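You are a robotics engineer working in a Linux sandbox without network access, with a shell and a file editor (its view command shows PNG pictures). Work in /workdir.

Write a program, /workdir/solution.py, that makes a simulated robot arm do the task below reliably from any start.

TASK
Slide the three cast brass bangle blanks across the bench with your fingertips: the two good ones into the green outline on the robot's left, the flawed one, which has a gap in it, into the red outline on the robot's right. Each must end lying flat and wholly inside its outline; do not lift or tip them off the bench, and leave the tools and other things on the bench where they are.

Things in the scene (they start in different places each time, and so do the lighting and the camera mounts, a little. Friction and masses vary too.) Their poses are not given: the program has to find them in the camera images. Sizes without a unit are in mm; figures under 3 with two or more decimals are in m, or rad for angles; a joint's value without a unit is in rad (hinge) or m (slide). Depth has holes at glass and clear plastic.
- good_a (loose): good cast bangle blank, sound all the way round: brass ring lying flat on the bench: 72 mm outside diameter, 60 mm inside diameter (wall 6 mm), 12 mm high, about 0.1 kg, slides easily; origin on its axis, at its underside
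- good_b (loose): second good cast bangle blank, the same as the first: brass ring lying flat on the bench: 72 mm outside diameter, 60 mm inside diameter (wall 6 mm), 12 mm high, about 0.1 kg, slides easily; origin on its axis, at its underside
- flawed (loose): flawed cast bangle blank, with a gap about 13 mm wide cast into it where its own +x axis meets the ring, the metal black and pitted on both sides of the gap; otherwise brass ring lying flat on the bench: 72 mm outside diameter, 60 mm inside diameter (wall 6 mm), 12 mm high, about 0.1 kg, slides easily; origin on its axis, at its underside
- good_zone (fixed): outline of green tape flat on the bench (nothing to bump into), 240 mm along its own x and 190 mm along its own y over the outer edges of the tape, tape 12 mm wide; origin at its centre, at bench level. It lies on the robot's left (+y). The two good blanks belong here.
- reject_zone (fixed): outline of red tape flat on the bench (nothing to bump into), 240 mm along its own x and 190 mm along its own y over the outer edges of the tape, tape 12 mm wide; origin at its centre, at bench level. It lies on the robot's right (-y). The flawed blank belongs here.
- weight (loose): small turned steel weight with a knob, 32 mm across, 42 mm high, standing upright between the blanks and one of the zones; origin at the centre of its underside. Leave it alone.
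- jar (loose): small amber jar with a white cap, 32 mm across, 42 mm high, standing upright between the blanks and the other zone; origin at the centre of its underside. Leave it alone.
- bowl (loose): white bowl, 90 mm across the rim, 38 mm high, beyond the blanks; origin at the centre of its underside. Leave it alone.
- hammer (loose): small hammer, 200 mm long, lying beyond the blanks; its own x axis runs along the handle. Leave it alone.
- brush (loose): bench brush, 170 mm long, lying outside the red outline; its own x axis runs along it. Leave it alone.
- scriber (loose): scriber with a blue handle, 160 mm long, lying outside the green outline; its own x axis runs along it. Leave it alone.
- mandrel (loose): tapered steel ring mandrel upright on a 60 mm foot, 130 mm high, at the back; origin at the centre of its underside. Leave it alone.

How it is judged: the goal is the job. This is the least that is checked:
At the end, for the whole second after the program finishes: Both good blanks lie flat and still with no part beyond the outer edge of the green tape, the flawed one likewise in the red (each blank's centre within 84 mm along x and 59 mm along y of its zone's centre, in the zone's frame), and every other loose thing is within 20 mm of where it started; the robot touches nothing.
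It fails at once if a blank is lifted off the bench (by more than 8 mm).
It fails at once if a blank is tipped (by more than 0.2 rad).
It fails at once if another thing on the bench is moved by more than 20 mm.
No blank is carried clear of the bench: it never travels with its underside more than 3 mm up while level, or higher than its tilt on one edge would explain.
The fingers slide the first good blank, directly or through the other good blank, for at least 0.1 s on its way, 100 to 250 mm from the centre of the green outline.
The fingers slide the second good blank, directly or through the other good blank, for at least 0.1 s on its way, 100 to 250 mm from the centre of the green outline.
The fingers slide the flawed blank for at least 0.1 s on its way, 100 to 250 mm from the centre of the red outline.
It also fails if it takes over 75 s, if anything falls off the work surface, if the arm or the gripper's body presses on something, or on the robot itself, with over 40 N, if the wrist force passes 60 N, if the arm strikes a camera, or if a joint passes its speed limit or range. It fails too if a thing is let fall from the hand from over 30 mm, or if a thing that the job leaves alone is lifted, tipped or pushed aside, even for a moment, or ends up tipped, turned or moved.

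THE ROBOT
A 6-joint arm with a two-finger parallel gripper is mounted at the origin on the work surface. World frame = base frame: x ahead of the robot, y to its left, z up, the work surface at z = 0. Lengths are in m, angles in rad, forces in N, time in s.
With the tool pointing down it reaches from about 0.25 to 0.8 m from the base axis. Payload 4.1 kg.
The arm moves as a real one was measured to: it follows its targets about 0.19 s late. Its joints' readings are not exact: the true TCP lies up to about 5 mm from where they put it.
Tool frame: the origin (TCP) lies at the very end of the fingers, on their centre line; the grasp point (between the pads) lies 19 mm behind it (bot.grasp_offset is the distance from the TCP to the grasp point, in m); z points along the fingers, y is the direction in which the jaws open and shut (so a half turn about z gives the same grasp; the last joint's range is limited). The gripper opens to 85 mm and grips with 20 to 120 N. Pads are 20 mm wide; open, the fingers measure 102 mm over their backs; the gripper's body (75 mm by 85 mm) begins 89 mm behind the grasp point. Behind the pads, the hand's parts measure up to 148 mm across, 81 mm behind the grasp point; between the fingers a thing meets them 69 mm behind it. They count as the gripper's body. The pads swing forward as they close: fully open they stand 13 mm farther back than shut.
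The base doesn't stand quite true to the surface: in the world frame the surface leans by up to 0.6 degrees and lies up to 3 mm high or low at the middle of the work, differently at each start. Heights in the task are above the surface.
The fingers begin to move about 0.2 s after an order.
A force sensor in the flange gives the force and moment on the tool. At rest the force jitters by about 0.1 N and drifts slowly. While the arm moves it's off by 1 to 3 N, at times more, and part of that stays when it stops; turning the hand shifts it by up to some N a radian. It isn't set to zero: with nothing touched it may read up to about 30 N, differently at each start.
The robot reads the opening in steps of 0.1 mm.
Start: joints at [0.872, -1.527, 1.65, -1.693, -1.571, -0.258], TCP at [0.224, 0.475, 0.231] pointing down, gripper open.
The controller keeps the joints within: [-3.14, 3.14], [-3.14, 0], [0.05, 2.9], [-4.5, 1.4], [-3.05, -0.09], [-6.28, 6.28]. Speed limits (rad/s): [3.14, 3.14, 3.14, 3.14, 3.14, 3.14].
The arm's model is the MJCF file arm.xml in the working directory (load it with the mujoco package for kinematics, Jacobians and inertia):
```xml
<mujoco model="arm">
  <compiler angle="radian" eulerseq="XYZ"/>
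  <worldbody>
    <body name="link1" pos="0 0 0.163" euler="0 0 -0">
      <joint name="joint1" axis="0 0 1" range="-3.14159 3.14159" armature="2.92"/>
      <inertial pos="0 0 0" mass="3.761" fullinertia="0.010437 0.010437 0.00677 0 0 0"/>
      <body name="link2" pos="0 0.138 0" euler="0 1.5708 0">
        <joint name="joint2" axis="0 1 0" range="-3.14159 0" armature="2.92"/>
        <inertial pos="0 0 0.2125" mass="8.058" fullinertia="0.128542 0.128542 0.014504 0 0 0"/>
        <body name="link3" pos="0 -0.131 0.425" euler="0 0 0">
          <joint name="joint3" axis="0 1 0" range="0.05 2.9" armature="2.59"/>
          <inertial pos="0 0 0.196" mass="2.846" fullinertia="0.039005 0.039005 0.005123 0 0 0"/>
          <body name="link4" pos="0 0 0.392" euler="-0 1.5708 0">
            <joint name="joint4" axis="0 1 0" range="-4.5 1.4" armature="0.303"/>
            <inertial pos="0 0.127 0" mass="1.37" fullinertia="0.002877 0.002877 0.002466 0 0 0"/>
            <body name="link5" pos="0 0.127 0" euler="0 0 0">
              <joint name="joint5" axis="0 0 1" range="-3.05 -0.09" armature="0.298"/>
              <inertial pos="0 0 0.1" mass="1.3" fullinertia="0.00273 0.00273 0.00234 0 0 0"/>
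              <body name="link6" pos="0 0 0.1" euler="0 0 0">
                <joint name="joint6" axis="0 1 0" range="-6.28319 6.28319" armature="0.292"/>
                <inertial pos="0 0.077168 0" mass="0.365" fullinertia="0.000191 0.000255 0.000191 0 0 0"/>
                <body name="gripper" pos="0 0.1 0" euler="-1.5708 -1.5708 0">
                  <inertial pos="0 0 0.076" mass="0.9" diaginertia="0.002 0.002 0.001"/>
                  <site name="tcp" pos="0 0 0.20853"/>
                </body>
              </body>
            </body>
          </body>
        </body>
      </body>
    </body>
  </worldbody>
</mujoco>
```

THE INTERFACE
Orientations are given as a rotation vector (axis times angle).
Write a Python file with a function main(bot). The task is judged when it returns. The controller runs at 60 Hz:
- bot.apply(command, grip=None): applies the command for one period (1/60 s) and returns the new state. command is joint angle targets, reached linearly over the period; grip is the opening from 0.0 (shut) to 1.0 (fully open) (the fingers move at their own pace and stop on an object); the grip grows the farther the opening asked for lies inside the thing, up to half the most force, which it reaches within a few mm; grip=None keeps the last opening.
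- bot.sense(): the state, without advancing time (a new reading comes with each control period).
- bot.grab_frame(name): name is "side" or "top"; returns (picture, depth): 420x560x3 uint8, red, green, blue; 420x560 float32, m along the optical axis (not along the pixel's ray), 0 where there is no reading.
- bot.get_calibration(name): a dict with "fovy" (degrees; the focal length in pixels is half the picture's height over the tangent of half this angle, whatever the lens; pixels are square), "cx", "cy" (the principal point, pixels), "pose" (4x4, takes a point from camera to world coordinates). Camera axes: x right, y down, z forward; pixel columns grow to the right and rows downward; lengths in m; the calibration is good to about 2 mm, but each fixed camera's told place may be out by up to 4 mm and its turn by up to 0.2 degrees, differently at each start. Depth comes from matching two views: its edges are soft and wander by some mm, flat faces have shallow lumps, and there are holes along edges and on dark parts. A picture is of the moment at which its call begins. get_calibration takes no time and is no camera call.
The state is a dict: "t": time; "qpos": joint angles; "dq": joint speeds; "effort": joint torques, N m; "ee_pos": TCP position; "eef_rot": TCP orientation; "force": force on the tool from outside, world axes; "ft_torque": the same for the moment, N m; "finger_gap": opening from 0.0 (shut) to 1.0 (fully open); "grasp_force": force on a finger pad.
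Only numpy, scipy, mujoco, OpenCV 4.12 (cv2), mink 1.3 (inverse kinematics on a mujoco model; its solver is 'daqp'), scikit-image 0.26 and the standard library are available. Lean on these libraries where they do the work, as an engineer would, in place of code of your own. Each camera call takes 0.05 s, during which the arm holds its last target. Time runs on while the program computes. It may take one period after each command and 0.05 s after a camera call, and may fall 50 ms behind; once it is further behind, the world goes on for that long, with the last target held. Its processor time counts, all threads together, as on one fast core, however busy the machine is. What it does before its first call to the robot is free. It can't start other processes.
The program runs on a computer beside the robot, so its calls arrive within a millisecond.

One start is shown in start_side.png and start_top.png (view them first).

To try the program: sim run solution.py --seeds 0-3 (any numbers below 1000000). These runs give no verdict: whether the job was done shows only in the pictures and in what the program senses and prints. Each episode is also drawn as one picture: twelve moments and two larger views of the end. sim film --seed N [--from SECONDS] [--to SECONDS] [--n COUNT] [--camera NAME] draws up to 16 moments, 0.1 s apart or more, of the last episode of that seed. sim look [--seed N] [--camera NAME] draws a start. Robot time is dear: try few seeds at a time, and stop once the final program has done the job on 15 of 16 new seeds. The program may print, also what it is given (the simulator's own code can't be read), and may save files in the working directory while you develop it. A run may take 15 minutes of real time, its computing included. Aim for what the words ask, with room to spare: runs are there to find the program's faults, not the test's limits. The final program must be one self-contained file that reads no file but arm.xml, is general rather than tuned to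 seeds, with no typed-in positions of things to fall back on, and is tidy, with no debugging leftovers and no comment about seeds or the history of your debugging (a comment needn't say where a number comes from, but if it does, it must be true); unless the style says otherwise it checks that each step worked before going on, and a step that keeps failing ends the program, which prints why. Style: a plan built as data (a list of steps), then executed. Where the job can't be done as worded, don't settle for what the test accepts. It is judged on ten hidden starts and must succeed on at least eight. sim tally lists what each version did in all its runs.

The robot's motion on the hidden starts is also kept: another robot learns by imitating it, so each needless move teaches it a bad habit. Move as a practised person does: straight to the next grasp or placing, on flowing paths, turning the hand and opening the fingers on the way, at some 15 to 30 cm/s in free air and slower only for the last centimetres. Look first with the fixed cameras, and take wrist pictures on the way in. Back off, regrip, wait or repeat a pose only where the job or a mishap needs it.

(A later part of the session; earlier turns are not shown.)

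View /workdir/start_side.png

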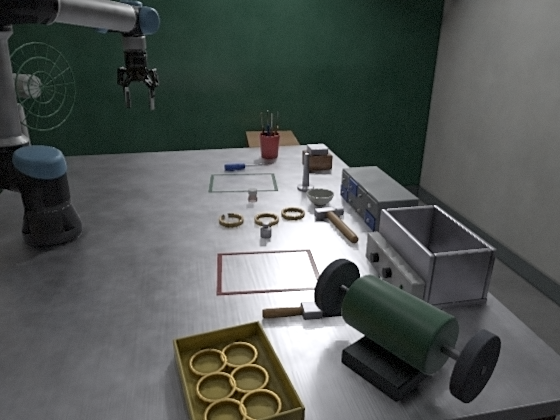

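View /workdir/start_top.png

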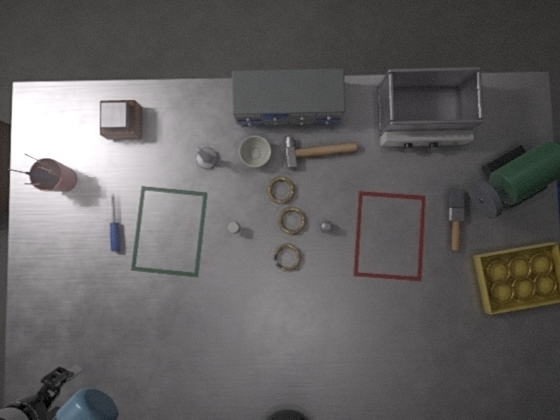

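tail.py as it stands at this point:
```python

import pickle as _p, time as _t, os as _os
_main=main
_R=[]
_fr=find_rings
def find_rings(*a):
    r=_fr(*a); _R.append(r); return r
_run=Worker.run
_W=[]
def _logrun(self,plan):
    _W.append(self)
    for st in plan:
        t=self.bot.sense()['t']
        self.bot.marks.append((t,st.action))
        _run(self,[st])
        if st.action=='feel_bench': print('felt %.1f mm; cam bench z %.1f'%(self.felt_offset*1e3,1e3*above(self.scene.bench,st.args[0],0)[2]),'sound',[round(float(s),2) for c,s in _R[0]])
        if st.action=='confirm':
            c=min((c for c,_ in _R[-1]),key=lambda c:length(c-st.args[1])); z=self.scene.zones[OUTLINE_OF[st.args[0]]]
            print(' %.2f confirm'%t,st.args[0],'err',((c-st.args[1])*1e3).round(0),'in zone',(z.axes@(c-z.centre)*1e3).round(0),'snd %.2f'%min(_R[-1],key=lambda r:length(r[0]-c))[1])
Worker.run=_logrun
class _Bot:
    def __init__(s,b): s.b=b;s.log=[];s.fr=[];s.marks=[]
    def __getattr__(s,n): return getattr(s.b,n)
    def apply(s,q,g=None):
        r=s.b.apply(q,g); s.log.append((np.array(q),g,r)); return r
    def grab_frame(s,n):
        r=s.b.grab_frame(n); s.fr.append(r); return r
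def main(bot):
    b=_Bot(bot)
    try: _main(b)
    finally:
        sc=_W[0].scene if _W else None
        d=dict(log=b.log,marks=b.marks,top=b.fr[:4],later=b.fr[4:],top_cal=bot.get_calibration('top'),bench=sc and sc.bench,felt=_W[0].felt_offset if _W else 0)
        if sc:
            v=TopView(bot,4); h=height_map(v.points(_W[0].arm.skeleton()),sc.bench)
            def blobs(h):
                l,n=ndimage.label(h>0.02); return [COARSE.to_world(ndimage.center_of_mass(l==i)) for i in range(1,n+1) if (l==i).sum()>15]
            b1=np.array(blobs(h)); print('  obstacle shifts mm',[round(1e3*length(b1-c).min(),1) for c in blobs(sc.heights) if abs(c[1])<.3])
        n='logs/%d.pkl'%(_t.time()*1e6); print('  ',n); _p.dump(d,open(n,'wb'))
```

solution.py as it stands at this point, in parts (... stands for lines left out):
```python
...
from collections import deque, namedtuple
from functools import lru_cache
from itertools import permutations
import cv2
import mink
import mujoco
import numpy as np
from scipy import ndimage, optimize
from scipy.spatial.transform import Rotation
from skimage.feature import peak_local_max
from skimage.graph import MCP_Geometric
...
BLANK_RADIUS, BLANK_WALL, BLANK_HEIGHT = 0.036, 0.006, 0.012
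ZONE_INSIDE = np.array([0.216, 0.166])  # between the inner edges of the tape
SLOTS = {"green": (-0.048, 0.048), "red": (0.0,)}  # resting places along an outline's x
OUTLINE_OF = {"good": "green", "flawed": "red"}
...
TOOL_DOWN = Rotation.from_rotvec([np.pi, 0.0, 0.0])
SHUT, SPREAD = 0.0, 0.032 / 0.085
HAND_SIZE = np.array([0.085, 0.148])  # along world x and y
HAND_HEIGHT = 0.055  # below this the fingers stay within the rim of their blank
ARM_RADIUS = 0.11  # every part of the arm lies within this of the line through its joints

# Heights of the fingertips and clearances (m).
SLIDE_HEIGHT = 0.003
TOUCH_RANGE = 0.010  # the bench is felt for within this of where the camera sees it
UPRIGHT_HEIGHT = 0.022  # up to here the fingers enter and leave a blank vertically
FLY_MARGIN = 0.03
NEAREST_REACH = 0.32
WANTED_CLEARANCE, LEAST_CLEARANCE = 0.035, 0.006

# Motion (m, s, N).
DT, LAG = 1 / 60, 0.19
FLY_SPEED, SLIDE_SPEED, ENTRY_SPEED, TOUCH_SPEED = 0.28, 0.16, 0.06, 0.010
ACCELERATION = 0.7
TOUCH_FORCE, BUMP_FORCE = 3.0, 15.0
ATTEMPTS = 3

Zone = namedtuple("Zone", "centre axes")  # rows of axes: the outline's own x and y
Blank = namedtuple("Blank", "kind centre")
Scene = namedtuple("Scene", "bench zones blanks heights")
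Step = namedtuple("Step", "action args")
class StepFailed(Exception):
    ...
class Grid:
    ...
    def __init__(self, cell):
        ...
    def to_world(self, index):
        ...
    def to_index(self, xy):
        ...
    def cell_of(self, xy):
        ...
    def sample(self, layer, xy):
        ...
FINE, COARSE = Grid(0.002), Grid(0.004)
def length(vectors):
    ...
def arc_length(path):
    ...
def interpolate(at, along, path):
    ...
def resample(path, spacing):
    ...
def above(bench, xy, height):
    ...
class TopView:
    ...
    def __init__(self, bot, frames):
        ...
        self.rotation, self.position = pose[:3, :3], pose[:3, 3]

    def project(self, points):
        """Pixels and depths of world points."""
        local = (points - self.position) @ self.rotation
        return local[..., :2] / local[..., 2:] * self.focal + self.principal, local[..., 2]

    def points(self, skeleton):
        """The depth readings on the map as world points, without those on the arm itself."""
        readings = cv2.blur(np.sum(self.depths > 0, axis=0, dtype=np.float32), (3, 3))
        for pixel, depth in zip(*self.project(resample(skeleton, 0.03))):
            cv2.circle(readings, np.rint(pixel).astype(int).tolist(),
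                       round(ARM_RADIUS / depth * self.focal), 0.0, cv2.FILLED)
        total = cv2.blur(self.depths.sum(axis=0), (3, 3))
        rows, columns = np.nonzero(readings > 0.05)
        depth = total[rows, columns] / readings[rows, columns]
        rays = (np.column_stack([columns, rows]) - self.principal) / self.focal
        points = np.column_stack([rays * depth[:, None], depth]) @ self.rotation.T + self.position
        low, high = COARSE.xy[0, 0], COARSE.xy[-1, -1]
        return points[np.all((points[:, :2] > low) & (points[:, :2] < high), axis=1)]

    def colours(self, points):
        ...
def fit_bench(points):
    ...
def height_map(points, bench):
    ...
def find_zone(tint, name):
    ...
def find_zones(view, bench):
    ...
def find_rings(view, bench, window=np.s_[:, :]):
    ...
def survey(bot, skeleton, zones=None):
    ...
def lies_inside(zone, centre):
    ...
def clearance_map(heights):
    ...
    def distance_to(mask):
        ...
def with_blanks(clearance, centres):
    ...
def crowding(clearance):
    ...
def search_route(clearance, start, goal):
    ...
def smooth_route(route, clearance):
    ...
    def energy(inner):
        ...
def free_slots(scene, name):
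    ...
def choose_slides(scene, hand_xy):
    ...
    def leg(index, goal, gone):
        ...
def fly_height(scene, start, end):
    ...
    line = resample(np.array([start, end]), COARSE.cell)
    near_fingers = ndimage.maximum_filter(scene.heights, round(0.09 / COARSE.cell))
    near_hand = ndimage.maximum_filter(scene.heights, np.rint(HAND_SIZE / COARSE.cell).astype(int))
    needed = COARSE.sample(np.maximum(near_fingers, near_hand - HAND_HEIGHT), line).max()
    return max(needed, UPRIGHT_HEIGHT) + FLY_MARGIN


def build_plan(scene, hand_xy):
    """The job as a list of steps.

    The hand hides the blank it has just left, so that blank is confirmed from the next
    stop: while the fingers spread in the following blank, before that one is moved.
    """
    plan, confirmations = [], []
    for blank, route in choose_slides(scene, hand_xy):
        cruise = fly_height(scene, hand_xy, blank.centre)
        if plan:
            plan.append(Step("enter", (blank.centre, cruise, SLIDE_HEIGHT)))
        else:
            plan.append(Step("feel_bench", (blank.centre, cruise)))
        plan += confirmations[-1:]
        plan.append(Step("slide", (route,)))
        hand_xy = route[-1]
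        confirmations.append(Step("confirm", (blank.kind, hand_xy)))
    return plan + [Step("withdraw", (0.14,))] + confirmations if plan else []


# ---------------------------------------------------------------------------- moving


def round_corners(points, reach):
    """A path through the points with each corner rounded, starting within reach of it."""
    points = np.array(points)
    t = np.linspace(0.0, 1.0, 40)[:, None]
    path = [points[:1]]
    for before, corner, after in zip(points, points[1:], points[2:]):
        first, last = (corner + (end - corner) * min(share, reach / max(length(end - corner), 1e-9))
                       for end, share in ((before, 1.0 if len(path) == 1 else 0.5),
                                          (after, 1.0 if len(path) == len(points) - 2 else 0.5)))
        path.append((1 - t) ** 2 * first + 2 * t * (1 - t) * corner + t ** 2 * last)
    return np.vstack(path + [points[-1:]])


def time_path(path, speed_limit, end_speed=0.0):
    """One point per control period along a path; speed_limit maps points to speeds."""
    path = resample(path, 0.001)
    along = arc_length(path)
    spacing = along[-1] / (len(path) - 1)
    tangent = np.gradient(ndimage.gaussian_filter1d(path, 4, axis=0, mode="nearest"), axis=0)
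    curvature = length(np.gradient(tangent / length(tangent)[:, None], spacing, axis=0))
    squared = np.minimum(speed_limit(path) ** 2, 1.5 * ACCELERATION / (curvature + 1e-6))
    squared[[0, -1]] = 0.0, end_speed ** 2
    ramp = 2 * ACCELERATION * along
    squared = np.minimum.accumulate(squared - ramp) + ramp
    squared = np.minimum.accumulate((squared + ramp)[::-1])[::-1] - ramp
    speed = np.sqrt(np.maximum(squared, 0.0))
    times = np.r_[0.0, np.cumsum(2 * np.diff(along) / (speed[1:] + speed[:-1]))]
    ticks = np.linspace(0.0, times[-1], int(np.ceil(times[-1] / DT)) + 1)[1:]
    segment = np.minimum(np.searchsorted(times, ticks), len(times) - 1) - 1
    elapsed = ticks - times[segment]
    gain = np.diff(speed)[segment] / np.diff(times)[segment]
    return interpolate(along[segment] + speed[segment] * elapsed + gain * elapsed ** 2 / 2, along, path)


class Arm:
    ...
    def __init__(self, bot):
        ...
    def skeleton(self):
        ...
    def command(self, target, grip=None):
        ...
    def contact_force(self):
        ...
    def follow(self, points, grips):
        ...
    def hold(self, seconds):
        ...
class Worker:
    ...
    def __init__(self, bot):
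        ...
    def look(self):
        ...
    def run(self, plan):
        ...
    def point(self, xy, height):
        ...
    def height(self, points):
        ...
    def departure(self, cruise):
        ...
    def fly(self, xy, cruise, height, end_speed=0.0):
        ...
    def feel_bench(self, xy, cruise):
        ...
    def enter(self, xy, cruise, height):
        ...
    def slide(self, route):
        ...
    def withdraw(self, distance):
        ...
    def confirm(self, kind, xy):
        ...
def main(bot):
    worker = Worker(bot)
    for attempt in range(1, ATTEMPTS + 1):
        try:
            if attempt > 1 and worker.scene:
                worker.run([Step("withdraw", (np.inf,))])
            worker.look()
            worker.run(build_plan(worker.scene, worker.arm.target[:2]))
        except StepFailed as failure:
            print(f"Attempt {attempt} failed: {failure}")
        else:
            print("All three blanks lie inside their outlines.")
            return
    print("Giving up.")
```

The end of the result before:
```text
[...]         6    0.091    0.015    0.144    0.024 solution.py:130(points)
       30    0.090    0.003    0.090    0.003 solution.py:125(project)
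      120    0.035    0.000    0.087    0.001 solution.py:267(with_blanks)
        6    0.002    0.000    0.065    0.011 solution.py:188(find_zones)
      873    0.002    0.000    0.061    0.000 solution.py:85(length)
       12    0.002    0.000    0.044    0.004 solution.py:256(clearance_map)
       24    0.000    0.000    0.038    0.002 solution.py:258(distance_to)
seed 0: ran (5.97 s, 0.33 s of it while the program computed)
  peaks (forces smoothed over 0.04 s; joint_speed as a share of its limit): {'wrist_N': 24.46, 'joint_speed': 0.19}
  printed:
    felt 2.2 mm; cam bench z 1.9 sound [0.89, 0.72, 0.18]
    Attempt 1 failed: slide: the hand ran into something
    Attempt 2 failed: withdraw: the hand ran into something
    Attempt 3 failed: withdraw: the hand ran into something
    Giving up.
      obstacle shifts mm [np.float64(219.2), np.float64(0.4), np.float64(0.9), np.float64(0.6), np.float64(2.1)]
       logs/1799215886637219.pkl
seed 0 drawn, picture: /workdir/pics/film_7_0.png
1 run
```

```bash
cd /workdir; cat > lg.py <<'E'
import pickle,glob,numpy as np,sys
import solution as S, mujoco
m=mujoco.MjModel.from_xml_path('arm.xml');dd=mujoco.MjData(m)
def fk(q): dd.qpos[:]=q;mujoco.mj_kinematics(m,dd);return dd.site_xpos[0].copy()
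def load(f):
    d=pickle.load(open(f,'rb'));L=d['log']
    d.update(t=np.array([r['t'] for q,g,r in L]),c=np.array([fk(q) for q,g,r in L]),p=np.array([r['ee_pos'] for q,g,r in L]),F=np.array([r['force'] for q,g,r in L]),gap=np.array([r['finger_gap'] for q,g,r in L]))
    return d
if __name__=='__main__':
    d=load(sorted(glob.glob('logs/*'))[-1]);print(d['marks'])
    np.set_printoptions(suppress=True,precision=1,linewidth=150)
    for i,t in enumerate(d['t']):
        if float(sys.argv[1])<t<float(sys.argv[2]) and i%int(sys.argv[3])==0: print('%.2f'%t,d['c'][i]*1e3,d['p'][i]*1e3,d['F'][i]-d['F'][0],round(d['gap'][i]*85,1))
E
python3 lg.py 0 3.4 10;python3 lg.py 3.4 6 2
```

```text
[(0.4583, 'feel_bench'), (4.1083, 'slide'), (4.3417, 'withdraw'), (4.375, 'withdraw')]
0.47 [224.  474.7 231.1] [224.  474.8 231.2] [0. 0. 0.] 85.0
0.64 [229.8 465.4 227.3] [224.7 473.8 230.7] [-0.5  1.1  0.9] 85.0
0.81 [245.3 440.5 217.2] [230.8 464.1 226.8] [-1.2  0.7  0.3] 64.2
0.97 [268.1 403.8 202.2] [245.8 440.6 217.2] [-1.   0.5 -0. ] 39.3
1.14 [291.3 366.4 187. ] [267.2 406.8 203.5] [1.2 0.9 0.5] 14.4
1.31 [314.5 329.1 171.7] [290.2 370.1 188.5] [-0.1  0.4 -0.1] 0.0
1.48 [337.7 291.7 156.5] [313.4 332.9 173.2] [ 2.5 -0.5  0.6] 0.0
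1.64 [360.9 254.3 141.3] [336.6 295.6 158. ] [ 4.  -1.4  2.3] 0.0
1.81 [384.2 216.9 126. ] [359.8 258.3 142.7] [ 3.5 -1.4 -0.5] 0.0
1.98 [407.4 179.5 110.8] [382.9 220.9 127.5] [ 4.3 -3.9  0.4] 0.0
2.14 [430.6 142.1  95.6] [406.1 183.6 112.3] [ 3.8 -2.5  0.7] 0.0
2.31 [453.8 104.7  80.3] [429.3 146.3  97.1] [ 4.6 -3.   1.5] 0.0
2.48 [476.6  68.1  62.8] [452.5 108.9  81.8] [ 4.1 -3.9  0.1] 0.0
2.64 [491.8  43.6  38.6] [474.6  73.2  63.7] [ 5.2 -4.8  0.3] 0.0
2.81 [494.   40.   18.9] [488.9  49.3  41. ] [ 5.6 -5.2 -0. ] 0.0
2.98 [494.   40.   11.6] [493.   41.8  22.1] [ 5.1 -4.8 -0. ] 0.0
3.14 [494.   40.    9.9] [493.8  40.3  13.5] [ 5.1 -4.7  0.2] 0.0
3.31 [494.   40.    8.3] [494.   40.1  10.4] [ 5.1 -4.7  0.2] 0.0
[(0.4583, 'feel_bench'), (4.1083, 'slide'), (4.3417, 'withdraw'), (4.375, 'withdraw')]
3.41 [494.   40.    7.3] [494.   40.    9.2] [ 4.4 -4.8  0.5] 0.0
3.44 [494.   40.    6.9] [494.   40.    8.8] [ 4.8 -4.4  0.6] 0.0
3.48 [494.   40.    6.6] [494.   40.    8.5] [ 4.8 -4.4  0.6] 0.0
3.51 [494.   40.    6.3] [494.   40.    8.1] [ 4.8 -4.2  0.2] 0.0
3.54 [494.   40.    5.9] [494.   40.    7.8] [ 4.8 -4.4  0.3] 0.0
3.58 [494.   40.    5.6] [494.   40.    7.5] [ 4.6 -4.4  0.4] 0.0
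3.61 [494.   40.    5.3] [494.   40.    7.1] [ 4.5 -4.2 -0. ] 0.0
3.64 [494.   40.    4.9] [494.   40.    6.8] [ 4.7 -4.7  0.1] 0.0
3.67 [494.   40.    4.6] [494.   40.    6.4] [ 4.7 -4.2  0.2] 0.0
3.71 [494.   40.    4.3] [494.   40.    6.1] [ 4.7 -4.7  0.2] 0.0
3.74 [494.   40.    3.9] [494.   40.    5.8] [ 4.5 -4.7  0.4] 0.0
3.77 [494.   40.    3.6] [494.   40.    5.4] [ 4.8 -4.5  0.4] 0.0
3.81 [494.   40.    3.3] [494.   40.    5.1] [ 4.7 -4.7 -0.1] 0.0
3.84 [494.   40.    2.9] [494.   40.    4.8] [ 4.8 -4.7  0.4] 0.0
3.88 [494.   40.    2.6] [494.   40.    4.4] [ 5.  -4.6  0.4] 0.0
3.91 [494.   40.    2.3] [494.   40.    4.1] [ 0.7 -3.7 12.5] 0.0
3.94 [494.   40.    3.9] [494.1  40.    4. ] [-5.9 -3.2 22.3] 0.0
3.98 [494.   40.    5.5] [494.1  40.    4. ] [-8.  -3.3 27.1] 0.0
4.01 [494.   40.    7.1] [494.1  40.    4.1] [-4.2 -3.3 18.1] 0.0
4.04 [494.   40.    7.1] [494.   40.    4.2] [ 3.1 -4.2  2.8] 0.0
4.08 [494.   40.    7.1] [494.   40.    4.5] [ 4.8 -4.5  0.4] 0.0
4.11 [494.   40.    7.1] [494.  40.   5.] [ 5.  -4.3  0.5] 0.0
4.14 [493.9  39.6   7.1] [494.   40.    5.5] [ 4.7 -5.   0.1] 3.5
4.17 [493.8  38.5   7.1] [494.   40.    5.9] [ 4.8 -4.4  0.4] 8.3
4.21 [493.5  36.6   7.1] [494.   39.9   6.2] [ 5.  -4.3  0.3] 13.4
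4.24 [493.1  33.9   7.1] [494.   39.7   6.5] [ 5.  -4.2  0.8] 18.3
4.28 [492.6  30.5   7.1] [493.9  39.1   6.7] [ 5.3 -4.   0.6] 23.3
4.31 [491.9  26.3   7. ] [493.8  38.2   6.8] [ 5.2 -3.8 -0.4] 28.2
4.34 [493.7  37.5   6.9] [493.6  36.7   6.9] [ 4.7 -3.9 -0.2] 31.6
4.38 [493.4  35.8   6.9] [493.3  34.9   6.9] [ 4.2 -5.5  0.3] 32.0
4.41 [493.2  34.2   6.9] [493.1  33.9   6.9] [ 4.7 -4.9  0.2] 32.0
```

```bash
cd /workdir; cat > fit.py <<'E'
from lg import *
from scipy import signal,optimize
d=load(sorted(glob.glob('logs/*'))[-1]);n=np.searchsorted(d['t'],3.85)
c=d['c'][:n]-d['c'][0];p=d['p'][:n]-d['p'][0];t=np.arange(n)/60
def sim(x):
    u=S.interpolate(t-x[2],t,c)
    return np.column_stack([signal.lsim(([1],[x[1],x[0],1]),u[:,k],t)[1] for k in range(3)])
r=optimize.least_squares(lambda x:(sim(x)-p).ravel(),[.15,.002,.02],bounds=([0,1e-5,0],[1,1,1]));print(r.x,np.abs(r.fun).max())
E
python3 fit.py
```

```text
[0.14243886 0.00439501 0.03934069] 0.0010077534331588561
```

```bash
cd /workdir; python3 - <<'E'
s=open('solution.py').read()
def rep(a,b):
    global s
    assert s.count(a)==1,a
    s=s.replace(a,b)
def between(a,b,new):
    global s
    i=s.index(a);j=s.index(b,i)
    s=s[:i]+new+s[j:]
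rep("DT, LAG = 1 / 60, 0.19\n","DT = 1 / 60\nFINGER_DELAY = 0.2\nLAG_SPEED, LAG_ACCELERATION = 0.14, 0.0044  # the arm trails its target by these times v and a\n")
rep("TOUCH_FORCE, BUMP_FORCE = 3.0, 15.0","TOUCH_FORCE, BUMP_FORCE = 4.0, 20.0")
between("def time_path","def main",'''def time_path(path, speed_limit):
    """One point per control period, from rest to rest; speed_limit maps points to speeds."""
    path = resample(path, 0.001)
    along = arc_length(path)
    if along[-1] < 0.001:
        return path
    tangent = np.gradient(ndimage.gaussian_filter1d(path, 4, axis=0, mode="nearest"), axis=0)
    curvature = length(np.gradient(tangent / length(tangent)[:, None], along, axis=0))
    squared = np.minimum(speed_limit(path) ** 2, 1.5 * ACCELERATION / (curvature + 1e-6))
    squared[[0, -1]] = 0.0
    ramp = 2 * ACCELERATION * along
    squared = np.minimum.accumulate(squared - ramp) + ramp
    squared = np.minimum.accumulate((squared + ramp)[::-1])[::-1] - ramp
    speed = np.sqrt(np.maximum(squared, 0.0))
    times = np.r_[0.0, np.cumsum(2 * np.diff(along) / (speed[1:] + speed[:-1]))]
    points = interpolate(np.arange(-4 * DT, times[-1] + 5 * DT, DT), times, path)
    return ndimage.gaussian_filter1d(points, 2.5, axis=0, mode="nearest", radius=5)


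class Arm:
    """Sends fingertip targets to the robot and watches the wrist force."""

    def __init__(self, bot):
        self.bot = bot
        self.configuration = mink.Configuration(mujoco.MjModel.from_xml_path("arm.xml"))
        self.task = mink.FrameTask("tcp", "site", position_cost=1.0, orientation_cost=0.3)
        self.state = bot.sense()
        self.configuration.update(self.state["qpos"])
        pose = self.configuration.get_transform_frame_to_world("tcp", "site")
        self.target = pose.translation()
        self.rotation = Rotation.from_matrix(pose.rotation().as_matrix())
        self.recent = deque([self.state], maxlen=10)

    def skeleton(self):
        return np.vstack([self.configuration.data.xpos, self.target])

    def command(self, target, grip=None):
        self.target = np.array(target)
        self.task.set_target(mink.SE3.from_rotation_and_translation(
            mink.SO3.from_matrix(self.rotation.as_matrix()), self.target))
        for _ in range(2):
            velocity = mink.solve_ik(self.configuration, [self.task], DT, "daqp", damping=1e-6)
            self.configuration.integrate_inplace(velocity, DT)
        self.state = self.bot.apply(self.configuration.q, grip)
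        self.recent.append(self.state)

    def settle(self, target, seconds, grip=None):
        for _ in range(round(seconds / DT)):
            self.command(target, grip)

    def force_rise(self):
        """The upward force that has only just come on, free of the sensor's slow drift."""
        return self.state["force"][2] - self.recent[0]["force"][2]

    def follow(self, points, grip, next_grip=None, until=lambda: False):
        """Run through timed points, turning the hand to its working pose on the way.

        The targets lead the points by the arm's lag, and next_grip is ordered early enough
        for the fingers to start moving on arrival. Returns whether `until` ended the move.
        """
        velocity = np.gradient(points, DT, axis=0)
        targets = points + LAG_SPEED * velocity + LAG_ACCELERATION * np.gradient(velocity, DT, axis=0)
        targets[-1] = points[-1]
        grips = np.full(len(points), grip)
        if next_grip is not None:
            grips[-round(FINGER_DELAY / DT):] = next_grip
        along = arc_length(points)
        phase = np.minimum(along / max(0.85 * along[-1], 1e-6), 1.0)
        start, unloaded = self.rotation, self.state["force"]
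        turn = (TOOL_DOWN * start.inv()).as_rotvec()

        for target, opening, share in zip(targets, grips, phase ** 2 * (3 - 2 * phase)):
            self.rotation = Rotation.from_rotvec(share * turn) * start
            self.command(target, float(opening))
            if until():
                return True
            if length(self.state["force"] - unloaded) > BUMP_FORCE:
                self.settle(self.recent[0]["ee_pos"], 0.5, SHUT)
                raise StepFailed("the hand ran into something")
        if length(self.state["ee_pos"] - points[-1]) > 0.006:
            raise StepFailed("the hand did not arrive")
        return False


class Worker:
    """Carries out steps. Each action raises StepFailed if it has not worked."""

    def __init__(self, bot):
        self.arm = Arm(bot)
        self.bot = bot
        self.scene = None
        self.felt_offset = 0.0  # bench height by touch less bench height by camera

    def look(self):
        self.scene = survey(self.bot, self.arm.skeleton(), self.scene.zones if self.scene else None)

    def run(self, plan):
        for step in plan:
            try:
                getattr(self, step.action)(*step.args)
            except StepFailed as failure:
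                raise StepFailed(f"{step.action}: {failure}") from None

    def point(self, xy, height):
        return above(self.scene.bench, xy, height + self.felt_offset)

    def height(self, points):
        return points[..., 2] - self.point(points[..., :2], 0.0)[..., 2]

    def flight(self, cruise, corners, landing=(), slowest=((BLANK_HEIGHT, ENTRY_SPEED),)):
        """Timed points of one arc: up to cruising height, round the corners, down the landing."""
        here = self.arm.target
        take_off = [here]
        if self.height(here) < cruise:
            take_off.append(self.point(here[:2], max(self.height(here), UPRIGHT_HEIGHT)))
            corners = [self.point(here[:2], cruise), *corners]
        path = np.vstack([*take_off, round_corners([take_off[-1], *corners], 0.07), *landing])
        heights, speeds = zip(*slowest, (0.06, FLY_SPEED))
        return time_path(path, lambda points: np.interp(self.height(points), heights, speeds))

    def flight_into(self, xy, cruise, height, **options):
        corners = [self.point(xy, cruise), self.point(xy, UPRIGHT_HEIGHT)]
        return self.flight(cruise, corners, [self.point(xy, height)], **options)

    def feel_bench(self, xy, cruise):
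        """Go down into a blank until the fingertips touch the bench, then spread them."""
        arm = self.arm
        self.felt_offset = 0.0
        points = self.flight_into(xy, cruise, -TOUCH_RANGE, slowest=(
            (TOUCH_RANGE, TOUCH_SPEED), (TOUCH_RANGE + 0.004, ENTRY_SPEED)))

        def touching():
            return self.height(arm.state["ee_pos"]) < UPRIGHT_HEIGHT and arm.force_rise() > TOUCH_FORCE

        if not arm.follow(points, SHUT, until=touching):
            raise StepFailed("the bench is not where the camera sees it")
        felt = self.height(arm.state["ee_pos"])
        if felt > TOUCH_RANGE:
            arm.settle(self.point(xy, UPRIGHT_HEIGHT), 0.3)
            raise StepFailed("the fingertips landed on something")
        self.felt_offset = felt
        arm.settle(self.point(xy, SLIDE_HEIGHT), FINGER_DELAY, SPREAD)

    def enter(self, xy, cruise):
        """Put the shut fingertips into a blank and spread them."""
        self.arm.follow(self.flight_into(xy, cruise, SLIDE_HEIGHT), SHUT, next_grip=SPREAD)

    def slide(self, route):
        """Draw the blank along its route; the fingers shut, clear of it, as it comes to rest."""
        points = time_path(self.point(route, SLIDE_HEIGHT), lambda path: SLIDE_SPEED)
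        self.arm.follow(points, SPREAD, next_grip=SHUT)
        if abs(self.arm.recent[0]["finger_gap"] - SPREAD) > 0.05:
            raise StepFailed("the fingers did not spread inside the blank")

    def withdraw(self, distance):
        """Lift the hand and draw it towards the base, so that the camera sees past it."""
        here = self.arm.target[:2]
        aside = here * max(length(here) - distance, NEAREST_REACH) / length(here)
        cruise = max(fly_height(self.scene, here, aside), 0.10)
        self.arm.follow(self.flight(cruise, [self.point(aside, cruise)]), SHUT)

    def confirm(self, kind, xy):
        """See that a blank lies where it was left, inside its outline."""
        name = OUTLINE_OF[kind]
        half = round(0.09 / FINE.cell)
        window = tuple(slice(max(index - half, 0), index + half) for index in FINE.cell_of(xy))
        rings = find_rings(TopView(self.bot, frames=1), self.scene.bench, window)
        if not any(lies_inside(self.scene.zones[name], centre) for centre, _ in rings):
            raise StepFailed(f"the {kind} blank is not inside the {name} outline")


''')
rep("(blank.centre, cruise, SLIDE_HEIGHT)","(blank.centre, cruise)")
open('solution.py','w').write(s)
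E
sed -i 's/\[round(1e3\*length(b1-c).min(),1) for c in blobs(sc.heights) if abs(c\[1\])<.3\]/[round(float(1e3*length(b1-c).min()),1) for c in blobs(sc.heights) if abs(c[1])<.3]/' tail.py
cat solution.py tail.py > dev.py; sim run dev.py --seeds 0
```

```text
seed 0: ran (20.75 s, 0.28 s of it while the program computed)
  peaks (forces smoothed over 0.04 s; joint_speed as a share of its limit): {'wrist_N': 18.7, 'joint_speed': 0.26}
  printed:
    felt 2.2 mm; cam bench z 1.9 sound [0.89, 0.72, 0.18]
     8.55 confirm flawed err [-0. 10.] in zone [ 0. 10.] snd 0.16
     13.75 confirm good err [-0. -3.] in zone [48. -3.] snd 0.86
     17.48 confirm flawed err [-0. 10.] in zone [ 0. 10.] snd 0.24
    Attempt 1 failed: confirm: the good blank is not inside the green outline
    All three blanks lie inside their outlines.
      obstacle shifts mm [1.1, 1.7, 2.3, 0.1, 1.6]
       logs/1799216013824422.pkl
seed 0 drawn, picture: /workdir/pics/film_8_0.png
1 run
```

View /workdir/pics/film_8_0.png

```bash
cd /workdir; python3 lg.py 2.4 19 8; python3 - <<'E'
from lg import *
import cv2
d=load(sorted(glob.glob('logs/*'))[-1])
cv2.imwrite('t.png',np.vstack([np.hstack([d['later'][i+j][0] for i in (0,1)]) for j in (0,3)])[...,::-1])
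E
```

View /workdir/t.png

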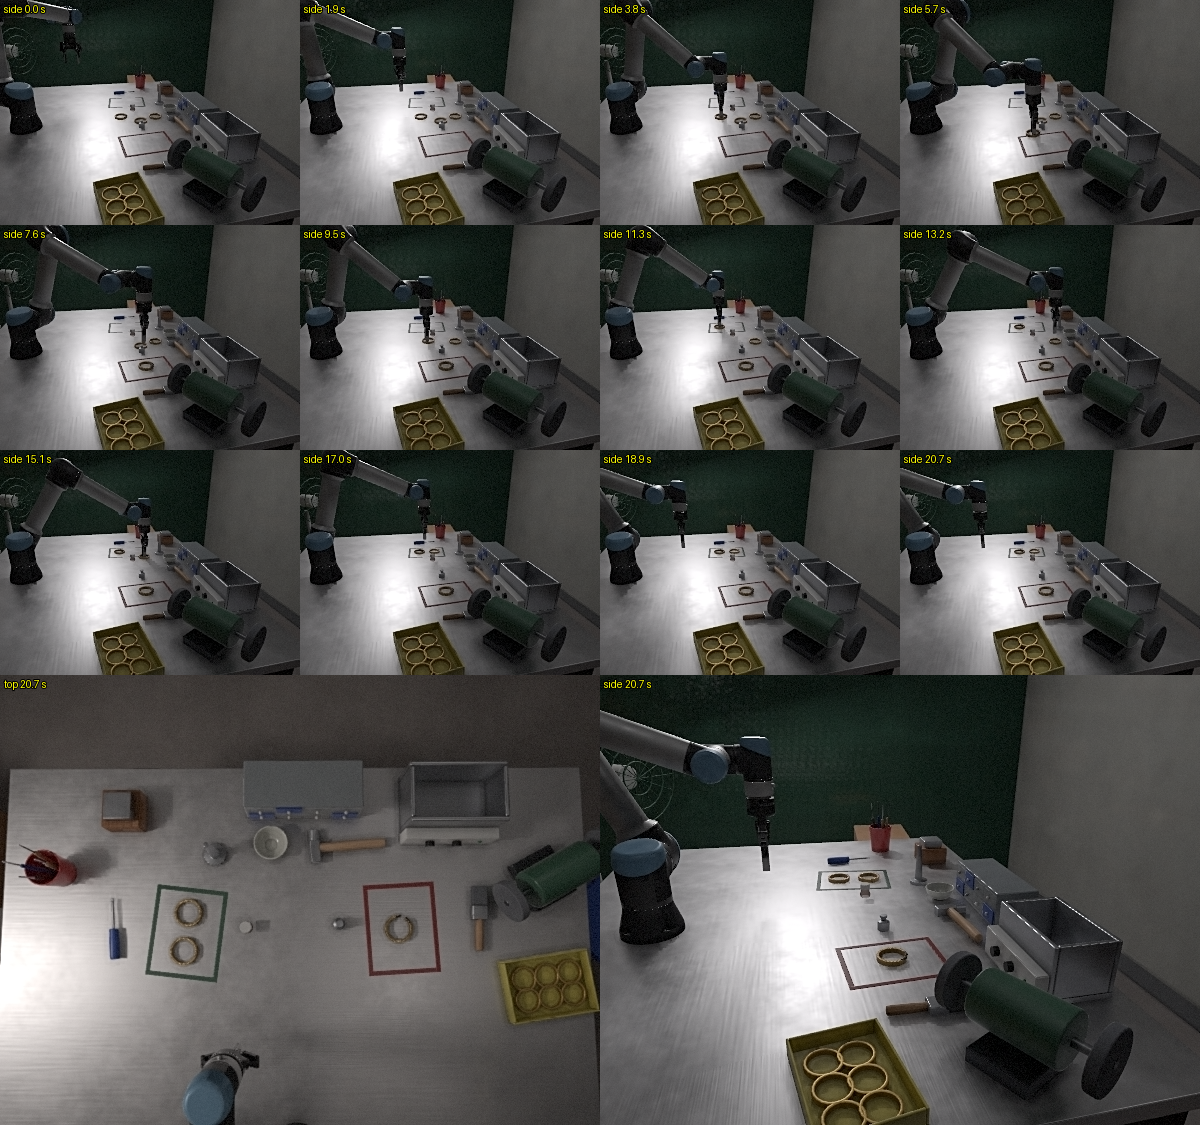

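```text
[(0.35, 'feel_bench'), (4.0, 'slide'), (6.5, 'enter'), (8.55, 'confirm'), (8.6, 'slide'), (11.3333, 'enter'), (13.75, 'confirm'), (13.8, 'slide'), (16.0167, 'withdraw'), (17.4833, 'confirm'), (17.5333, 'confirm'), (17.5833, 'withdraw')]
2.50 [495.4  37.7  34.8] [478.6  66.8  61.3] [ 4.7 -4.7  0.4] 0.0
2.63 [495.2  38.1  18.1] [490.6  46.7  42.3] [ 5.5 -5.3  0.4] 0.0
2.77 [493.9  40.2  11.1] [493.9  40.5  25.1] [ 6.  -3.5 -0.9] 0.0
2.90 [494.   40.   10.9] [493.9  40.1  15.2] [ 5.6 -4.7  0. ] 0.0
3.03 [494.  40.  10.] [493.9  40.   11.9] [ 5.3 -4.6  0.2] 0.0
3.17 [494.   40.    8.6] [494.   40.   10.5] [ 4.9 -4.3 -0.2] 0.0
3.30 [494.   40.    7.3] [494.   40.    9.1] [ 5.2 -4.4  0.3] 0.0
3.43 [494.  40.   6.] [494.   40.    7.8] [ 4.9 -4.4  0.5] 0.0
3.57 [494.   40.    4.6] [494.   40.    6.4] [ 4.8 -4.5  0.5] 0.0
3.70 [494.   40.    3.3] [494.   40.    5.1] [ 4.8 -4.3  0.3] 0.0
3.83 [494.   40.    7.1] [494.1  40.    4. ] [-5.7 -3.5 22.4] 0.0
3.97 [494.   40.    7.1] [494.   40.    5.3] [ 4.8 -4.4 -0. ] 0.0
4.10 [493.2  35.    7.1] [494.   39.9   6.6] [ 4.9 -4.1  0.2] 13.4
4.23 [490.1  14.2   7. ] [493.3  35.2   7. ] [ 5.4 -3.9  0.4] 31.6
4.37 [487.1  -9.1   6.8] [491.1  19.6   7. ] [ 4.4 -3.5 -0.4] 32.0
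4.50 [485.3 -30.2   6.7] [488.5  -1.3   6.9] [ 5.3 -3.9 -0.2] 32.0
4.63 [484.9 -51.6   6.5] [486.5 -22.4   6.7] [ 5.5 -3.5  0.1] 32.0
4.77 [486.2 -72.9   6.4] [485.7 -43.7   6.6] [ 4.  -5.   0.3] 32.0
4.90 [489.1 -94.    6.3] [486.4 -64.9   6.5] [ 5.4 -4.3  0.5] 32.0
5.03 [ 493.7 -114.9    6.1] [488.7 -86.1   6.3] [ 5.3 -4.2 -0.2] 32.0
5.17 [ 500.3 -135.2    6. ] [ 492.7 -107.     6.2] [ 3.9 -5.6 -0.5] 32.0
5.30 [ 508.7 -154.9    5.9] [ 498.6 -127.4    6.1] [ 5.5 -4.1 -0.2] 32.0
5.43 [ 518.4 -173.9    5.7] [ 506.3 -147.3    6. ] [ 4.6 -3.9  0.1] 32.0
5.57 [ 528.6 -192.6    5.6] [ 515.4 -166.6    5.9] [ 4.1 -4.6  1.1] 32.0
5.70 [ 538.9 -211.4    5.5] [ 525.2 -185.5    5.8] [ 4.6 -4.1  0.8] 32.0
5.83 [ 548.6 -230.3    5.3] [ 535.3 -204.3    5.7] [ 5.2 -4.4  0.1] 32.0
5.97 [ 558.1 -249.4    5.2] [ 545.2 -223.2    5.5] [ 5.8 -4.1  1.7] 32.0
6.10 [ 567.6 -268.5    5.1] [ 554.8 -242.3    5.4] [ 5.1 -3.1  0.9] 32.0
6.23 [ 573.4 -280.4    5. ] [ 564.2 -261.1    5.3] [ 4.2 -4.8  0.6] 32.0
6.37 [ 572.7 -278.8    5. ] [ 570.5 -274.4    5.2] [ 5.  -5.1  0.3] 32.0
6.50 [ 572.2 -277.9    5. ] [ 572.1 -277.7    5. ] [ 4.8 -3.8  0.5] 32.0
6.63 [ 572.2 -277.9   13. ] [ 572.1 -277.9    5.5] [ 4.7 -3.9 -0.1] 13.7
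6.77 [ 572.2 -277.9   23. ] [ 572.1 -277.9   10.9] [ 4.8 -4.7 -0.5] 0.0
6.90 [ 572.3 -276.7   41.5] [ 572.2 -277.9   20.2] [ 4.4 -4.6  0.9] 0.0
7.03 [ 573.8 -260.7   67.3] [ 572.3 -276.2   36.2] [ 5.6 -6.3 -0.5] 0.0
7.17 [ 577.1 -224.9   77.3] [ 573.8 -264.    57.7] [ 5.1 -4.6  2.3] 0.0
7.30 [ 580.8 -184.6   75.5] [ 576.9 -235.2   71.5] [ 4.9 -5.3  0.6] 0.0
7.43 [ 584.1 -147.6   75. ] [ 580.4 -198.4   74.7] [ 4.8 -3.8  0.4] 0.0
7.57 [ 587.6 -110.4   75.3] [ 583.7 -161.2   75. ] [ 5.3 -4.2 -0.6] 0.0
7.70 [591.  -73.3  73.7] [ 587.1 -124.1   75.2] [ 4.7 -4.  -0.6] 0.0
7.83 [593.7 -43.6  57.6] [590.6 -87.2  73.3] [ 5.2 -3.5  1.3] 0.0
7.97 [594.3 -36.3  31.7] [593.4 -57.   61.3] [ 5.  -3.2  1.3] 0.0
8.10 [594.  -39.7  16.5] [594.3 -42.7  40.4] [ 5.4 -3.1  0.6] 0.0
8.23 [594. -40.  10.] [594.1 -40.1  23.3] [ 4.9 -4.2  0.6] 0.0
8.37 [594.  -40.    4.1] [594.  -40.   13.5] [ 4.8 -5.1  0. ] 0.0
8.50 [594.  -40.    6.8] [593.9 -40.    7.4] [ 5.4 -4.1 -0.2] 0.0
8.68 [591.8 -37.3   6.6] [594.  -40.    6.6] [ 5.1 -4.4  0.2] 18.3
8.82 [579.6 -22.2   6.7] [591.7 -37.2   6.6] [ 5.4 -4.8 -0.6] 32.0
8.95 [564.1  -3.7   6.8] [582.7 -25.9   6.7] [ 3.8 -5.9 -0.2] 32.0
9.08 [550.5  12.4   6.9] [569.4  -9.7   6.8] [ 4.2 -5.2  0.7] 32.0
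9.22 [537.   28.9   7. ] [555.8   6.6   7. ] [ 4.7 -5.7 -0.6] 32.0
9.35 [524.   45.9   7.2] [542.2  23.1   7.1] [ 5.9 -4.8 -0.3] 32.0
9.48 [511.9  63.4   7.3] [529.1  39.9   7.2] [ 5.1 -4.8  0.6] 32.0
9.62 [500.9  81.7   7.4] [516.8  57.3   7.3] [ 6.5 -4.8  0.5] 32.0
9.75 [491.8 101.    7.5] [505.4  75.3   7.4] [ 4.8 -5.4  0.1] 32.0
9.88 [485.6 121.5   7.7] [495.8  94.3   7.5] [ 4.6 -5.3 -0.3] 32.0
10.02 [483.1 142.8   7.8] [488.8 114.3   7.7] [ 4.2 -3.9 -0.8] 32.0
10.15 [483.6 164.3   8. ] [485.  135.2   7.8] [ 5.  -3.8 -0.6] 32.0
10.28 [485.7 185.5   8.1] [484.3 156.3   7.9] [ 4.6 -4.9 -0. ] 32.0
10.42 [488.7 206.7   8.2] [485.6 177.5   8.1] [ 4.7 -4.4  0.7] 32.0
10.55 [492.7 227.6   8.4] [488.2 198.7   8.2] [ 5.5 -4.8  0.7] 32.0
10.68 [497.8 248.4   8.5] [491.8 219.7   8.4] [ 5.6 -4.9  1.5] 32.0
10.82 [504.1 268.7   8.6] [496.5 240.4   8.5] [ 4.4 -5.9  0.2] 32.0
10.95 [512.  288.5   8.8] [502.4 260.9   8.7] [ 5.7 -5.3  0.2] 32.0
11.08 [517.5 299.7   8.8] [509.6 280.6   8.8] [ 5.  -5.  -0.7] 32.0
11.22 [516.6 297.8   8.8] [515.  293.6   8.9] [ 4.4 -3.3 -1. ] 32.0
11.35 [516.3 297.    9.2] [516.2 296.8   8.8] [ 4.7 -4.4 -0.1] 30.6
11.48 [516.3 297.   18.3] [516.2 297.    9.5] [ 4.7 -4.4 -1.1] 11.2
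11.62 [516.3 297.   28.4] [516.2 297.   15.7] [ 4.5 -4.7 -0.1] 0.0
11.75 [517.3 295.3  48.4] [516.3 297.   25.6] [ 5.2 -5.4 -0.5] 0.0
11.88 [527.  279.2  73.1] [517.6 294.9  42.6] [ 4.  -4.5 -1.2] 0.0
12.02 [546.3 246.8  80.9] [525.5 282.8  63.7] [ 4.2 -4.  -0.2] 0.0
12.15 [566.6 212.8  77.9] [541.4 256.8  75.7] [ 6.  -4.1  0.6] 0.0
12.28 [585.7 180.8  77.4] [560.2 225.1  77.7] [ 5.  -3.8 -0.3] 0.0
12.42 [604.8 148.7  77.2] [579.3 193.1  77.5] [ 3.5 -2.6  0. ] 0.0
12.55 [623.9 116.7  77. ] [598.4 161.1  77.3] [ 4.6 -3.   1.1] 0.0
12.68 [643.1  84.6  76.8] [617.5 129.1  77.1] [ 4.3 -4.9 -0.1] 0.0
12.82 [662.2  52.6  76.5] [636.7  97.   76.9] [ 4.2 -4.7 -0.3] 0.0
12.95 [680.9  21.3  69.3] [655.8  65.   76.5] [ 4.7 -5.   1.2] 0.0
13.08 [690.7   4.8  47.3] [674.3  34.1  70.6] [ 6.7 -4.8  1.6] 0.0
13.22 [691.2   3.9  22.8] [686.2  13.5  53.4] [ 5.3 -5.5  1.4] 0.0
13.35 [689.9   6.1  13.6] [689.7   6.6  32. ] [ 6.  -4.8  0.1] 0.0
13.48 [690.    6.    7.4] [689.9   6.   18.7] [ 4.3 -3.7  0. ] 0.0
13.62 [690.    6.    5.5] [690.    6.   10.5] [ 4.9 -4.1 -0.4] 0.0
13.75 [690.    6.    6.9] [689.9   6.    6.9] [ 4.9 -4.3  0.2] 0.0
13.93 [688.3  14.9   6.9] [689.9   6.5   6.9] [ 5.1 -4.7  0.6] 25.8
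14.07 [683.8  38.    7.1] [688.6  13.4   6.9] [ 5.4 -4.4  0.5] 32.0
14.20 [680.1  59.9   7.2] [685.3  31.2   7. ] [ 5.1 -4.3  0.1] 32.0
14.33 [676.8  81.    7.4] [681.7  52.2   7.2] [ 5.2 -4.8  0.6] 32.0
14.47 [673.7 102.1   7.5] [678.3  73.2   7.3] [ 5.5 -4.8  0.8] 32.0
14.60 [670.4 123.1   7.6] [675.1  94.3   7.5] [ 5.1 -4.2  0.2] 32.0
14.73 [666.4 144.1   7.8] [671.8 115.4   7.6] [ 5.  -5.2  0.4] 32.0
14.87 [661.3 164.8   7.9] [668.  136.3   7.7] [ 4.6 -5.2 -1.1] 32.0
15.00 [655.  185.2   8. ] [663.2 157.1   7.8] [ 4.7 -5.2 -0.5] 32.0
15.13 [647.8 205.3   8.2] [657.3 177.7   8. ] [ 3.9 -4.3 -0.1] 32.0
15.27 [639.9 225.1   8.3] [650.5 197.9   8.1] [ 5.3 -4.7 -0.2] 32.0
15.40 [631.6 244.8   8.4] [642.9 217.8   8.2] [ 5.3 -4.9  0.5] 32.0
15.53 [622.7 264.2   8.6] [634.7 237.6   8.4] [ 4.9 -5.1 -0.3] 32.0
15.67 [613.4 282.5   8.7] [626.  257.    8.5] [ 6.3 -4.7 -0.6] 32.0
15.80 [610.1 288.2   8.7] [617.3 274.9   8.6] [ 5.  -3.5 -0. ] 32.0
15.93 [611.6 285.4   8.7] [612.3 284.1   8.7] [ 5.2 -3.6 -0.1] 32.0
16.07 [611.6 285.4  10.1] [611.6 285.4   8.7] [ 5.4 -4.6 -0.2] 26.0
16.20 [611.6 285.4  20.7] [611.5 285.3  10.4] [ 5.2 -4.8 -1. ] 6.2
16.33 [611.6 285.4  32.2] [611.6 285.4  17.7] [ 5.  -4.4 -0.1] 0.0
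16.47 [611.  285.1  55.5] [611.5 285.3  28.9] [ 4.5 -4.4 -0.5] 0.0
16.60 [600.2 280.1  89.5] [610.6 284.8  48.9] [ 5.1 -4.5 -0.8] 0.0
16.73 [574.5 268.1 106.2] [602.4 280.9  77.4] [ 6.2 -2.6  1.1] 0.0
16.87 [537.3 250.7 108.3] [581.7 271.1  98.4] [ 6.8 -4.2  1.1] 0.0
17.00 [505.4 235.8 105.2] [550.2 256.3 106. ] [ 5.1 -4.5  0.8] 0.0
17.13 [488.  227.7 105.4] [518.8 241.7 106.2] [ 4.4 -4.1  1.7] 0.0
17.27 [481.8 224.8 105.3] [497.1 231.7 106. ] [ 4.5 -4.8  0.5] 0.0
17.40 [484.6 226.1 105.4] [486.7 227.  105.7] [ 4.  -4.7  0.1] 0.0
17.63 [483.5 225.6 105.4] [484.8 226.2 105.4] [ 5.2 -4.4 -0.3] 0.0
17.77 [469.5 219.1 105.3] [483.  225.3 105.3] [ 5.4 -3.9 -0.2] 0.0
17.90 [443.5 206.9 105.2] [472.4 220.3 105.4] [ 6.2 -3.  -0.1] 0.0
18.03 [407.3 190.1 105.1] [450.7 210.  105.6] [ 5.3 -3.9  0.3] 0.0
18.17 [373.1 174.1 105. ] [419.3 195.1 106. ] [ 5.2 -4.5 -0.7] 0.0
18.30 [339.3 158.3 104.9] [385.6 179.2 106.3] [ 6.4 -4.5  0.6] 0.0
18.43 [308.4 143.9 104.9] [351.7 163.3 106.4] [ 4.2 -4.   0.8] 0.0
18.57 [292.2 136.3 104.8] [321.1 149.1 106.2] [ 3.9 -3.9  0.9] 0.0
18.70 [287.2 134.  104.8] [300.7 139.9 105.7] [ 5.  -5.  -0.1] 0.0
18.83 [290.  135.3 104.8] [291.5 135.9 105.2] [ 4.4 -3.7  0.3] 0.0
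```

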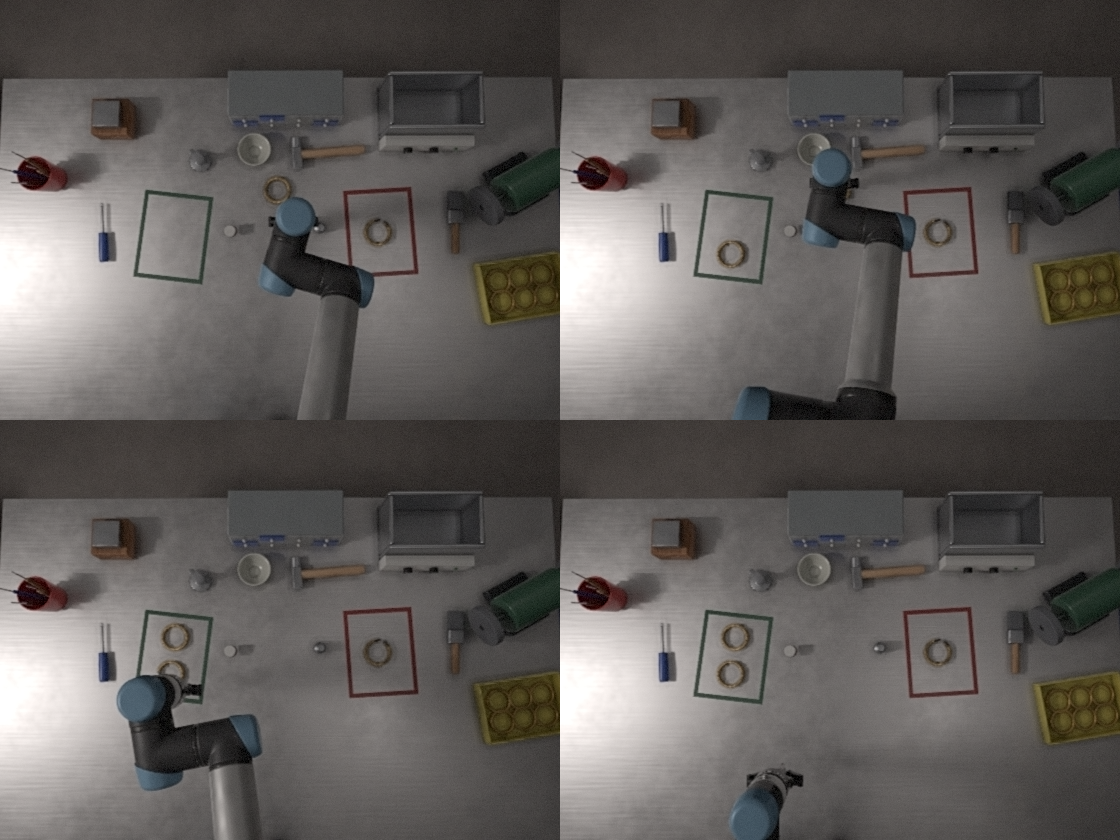

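```bash
cd /workdir; python3 - <<'E'
s=open('solution.py').read()
def rep(a,b):
    global s
    assert s.count(a)==1,a
    s=s.replace(a,b)
def between(a,b,new):
    global s
    i=s.index(a);j=s.index(b,i)
    s=s[:i]+new+s[j:]
between("    def points(self, skeleton)","        total = cv2",'''    def arm_mask(self, skeleton):
        """The pixels that the arm may cover."""
        mask = np.zeros(self.picture.shape[:2], np.uint8)
        for pixel, depth in zip(*self.project(resample(skeleton, 0.03))):
            cv2.circle(mask, np.rint(pixel).astype(int).tolist(),
                       round(ARM_RADIUS / depth * self.focal), 1, cv2.FILLED)
        return mask > 0

    def may_hide(self, skeleton, point):
        column, row = np.rint(self.project(point)[0]).astype(int)
        return self.arm_mask(skeleton)[row, column]

    def points(self, skeleton):
        """The depth readings on the map as world points, without those on the arm itself."""
        readings = cv2.blur(np.sum(self.depths > 0, axis=0, dtype=np.float32), (3, 3))
        readings[self.arm_mask(skeleton)] = 0.0
''')
between("def build_plan","# -----",'''def build_plan(scene, hand_xy):
    """The job as a list of steps.

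    The hand hides the blank it has just left, so that blank is confirmed from the next
    stop, while the fingers spread in the following one. All are confirmed again at the end.
    """
    plan, placed = [], []
    for blank, route in choose_slides(scene, hand_xy):
        cruise = fly_height(scene, hand_xy, blank.centre)
        if placed:
            plan.append(Step("enter", (blank.centre, cruise)))
            plan.append(Step("confirm", (placed[-1:], True)))
        else:
            plan.append(Step("feel_bench", (blank.centre, cruise)))
        plan.append(Step("slide", (route,)))
        hand_xy = route[-1]
        placed.append(Blank(blank.kind, hand_xy))
    if placed:
        nearest = min(length(blank.centre) for blank in placed if blank.kind == placed[-1].kind)
        plan.append(Step("withdraw", (nearest - VIEW_MARGIN,)))
        plan.append(Step("confirm", (placed, False)))
    return plan


''')
between("    def withdraw","def main",'''    def withdraw(self, reach):
        """Lift the hand and draw it in towards the base, so that the camera sees past it."""
        here = self.arm.target[:2]
        aside = here * max(reach, NEAREST_REACH) / length(here)
        cruise = max(fly_height(self.scene, here, aside), PARK_HEIGHT)
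        self.arm.follow(self.flight(cruise, [self.point(aside, cruise)]), SHUT)

    def confirm(self, blanks, may_be_hidden):
        """See that blanks lie where they were left, inside their outlines."""
        view = TopView(self.bot, frames=1)
        half = round(0.09 / FINE.cell)
        for kind, xy in blanks:
            name = OUTLINE_OF[kind]
            window = tuple(slice(max(index - half, 0), index + half) for index in FINE.cell_of(xy))
            if any(length(centre - xy) < BLANK_RADIUS and lies_inside(self.scene.zones[name], centre)
                   for centre, _ in find_rings(view, self.scene.bench, window)):
                continue
            if not (may_be_hidden and view.may_hide(self.arm.skeleton(), self.point(xy, 0.0))):
                raise StepFailed(f"a {kind} blank is not where it belongs in the {name} outline")


''')
rep('Step("withdraw", (np.inf,))','Step("withdraw", (NEAREST_REACH,))')
rep("NEAREST_REACH = 0.32\n","PARK_HEIGHT, NEAREST_REACH = 0.10, 0.32\nVIEW_MARGIN = 0.14  # the parked hand stands this much nearer the base than the blanks\n")
open('solution.py','w').write(s)

s=open('tail.py').read()
between("        if st.action=='confirm'","Worker.run=",'''        if st.action=='confirm':
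          for (k,xy),R in zip(st.args[0],_R[-len(st.args[0]):]):
            if not R: print('  hidden',k); continue
            c,sn=min(R,key=lambda r:length(r[0]-xy)); z=self.scene.zones[OUTLINE_OF[k]]
            if not st.args[1]: print(' %.2f'%t,k,'err',((c-xy)*1e3).round(0),'in zone',(z.axes@(c-z.centre)*1e3).round(0),'snd %.2f'%sn)
''')
open('tail.py','w').write(s)
E
cat solution.py - > touch.py <<'E'
def main(bot):
    w=Worker(bot);w.look();sc=w.scene
    b=sorted((x.centre for x in sc.blanks),key=lambda c:c[0])
    g,r=sc.zones['green'].centre,sc.zones['red'].centre
    out=[]
    for p in (g+[-.05,0],g+[.05,0],b[2],b[0],r):
        w.feel_bench(p,.075); out.append(round(float(w.felt_offset*1e3),1)); w.arm.settle(w.arm.target,.1,SHUT)
    print('felt',out,sc.bench.round(4))
E
sim run touch.py --seeds 10-14 | grep -v drawn
```

```text
seed 10: ran (19.99 s, 0.07 s of it while the program computed)
  peaks (forces smoothed over 0.04 s; joint_speed as a share of its limit): {'wrist_N': 17.23, 'joint_speed': 0.26}
  printed:
    felt [0.6, 1.0, 1.5, 0.8, 2.1] [-0.007   0.0059  0.0063]
seed 11: ran (16.86 s, 0.07 s of it while the program computed)
  peaks (forces smoothed over 0.04 s; joint_speed as a share of its limit): {'wrist_N': 18.87, 'joint_speed': 0.27}
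  printed:
    felt [4.2, 4.8, 4.9, 3.8, 4.0] [ 0.0014 -0.0041 -0.0065]
seed 12: ran (19.23 s, 0.08 s of it while the program computed)
  peaks (forces smoothed over 0.04 s; joint_speed as a share of its limit): {'wrist_N': 15.76, 'joint_speed': 0.28}
  printed:
    felt [1.4, 1.6, 2.0, 1.8, 3.0] [ 0.0084 -0.0026 -0.0044]
seed 13: ran (17.99 s, 0.07 s of it while the program computed)
  peaks (forces smoothed over 0.04 s; joint_speed as a share of its limit): {'wrist_N': 20.34, 'joint_speed': 0.26}
  printed:
    felt [3.8, 3.9, 3.4, 3.2, 3.4] [-0.0034  0.0021  0.0007]
seed 14: ran (16.56 s, 0.07 s of it while the program computed)
  peaks (forces smoothed over 0.04 s; joint_speed as a share of its limit): {'wrist_N': 19.73, 'joint_speed': 0.27}
  printed:
    felt [4.8, 5.2, 5.1, 4.2, 4.6] [ 0.0038 -0.0045 -0.0055]
5 run
```

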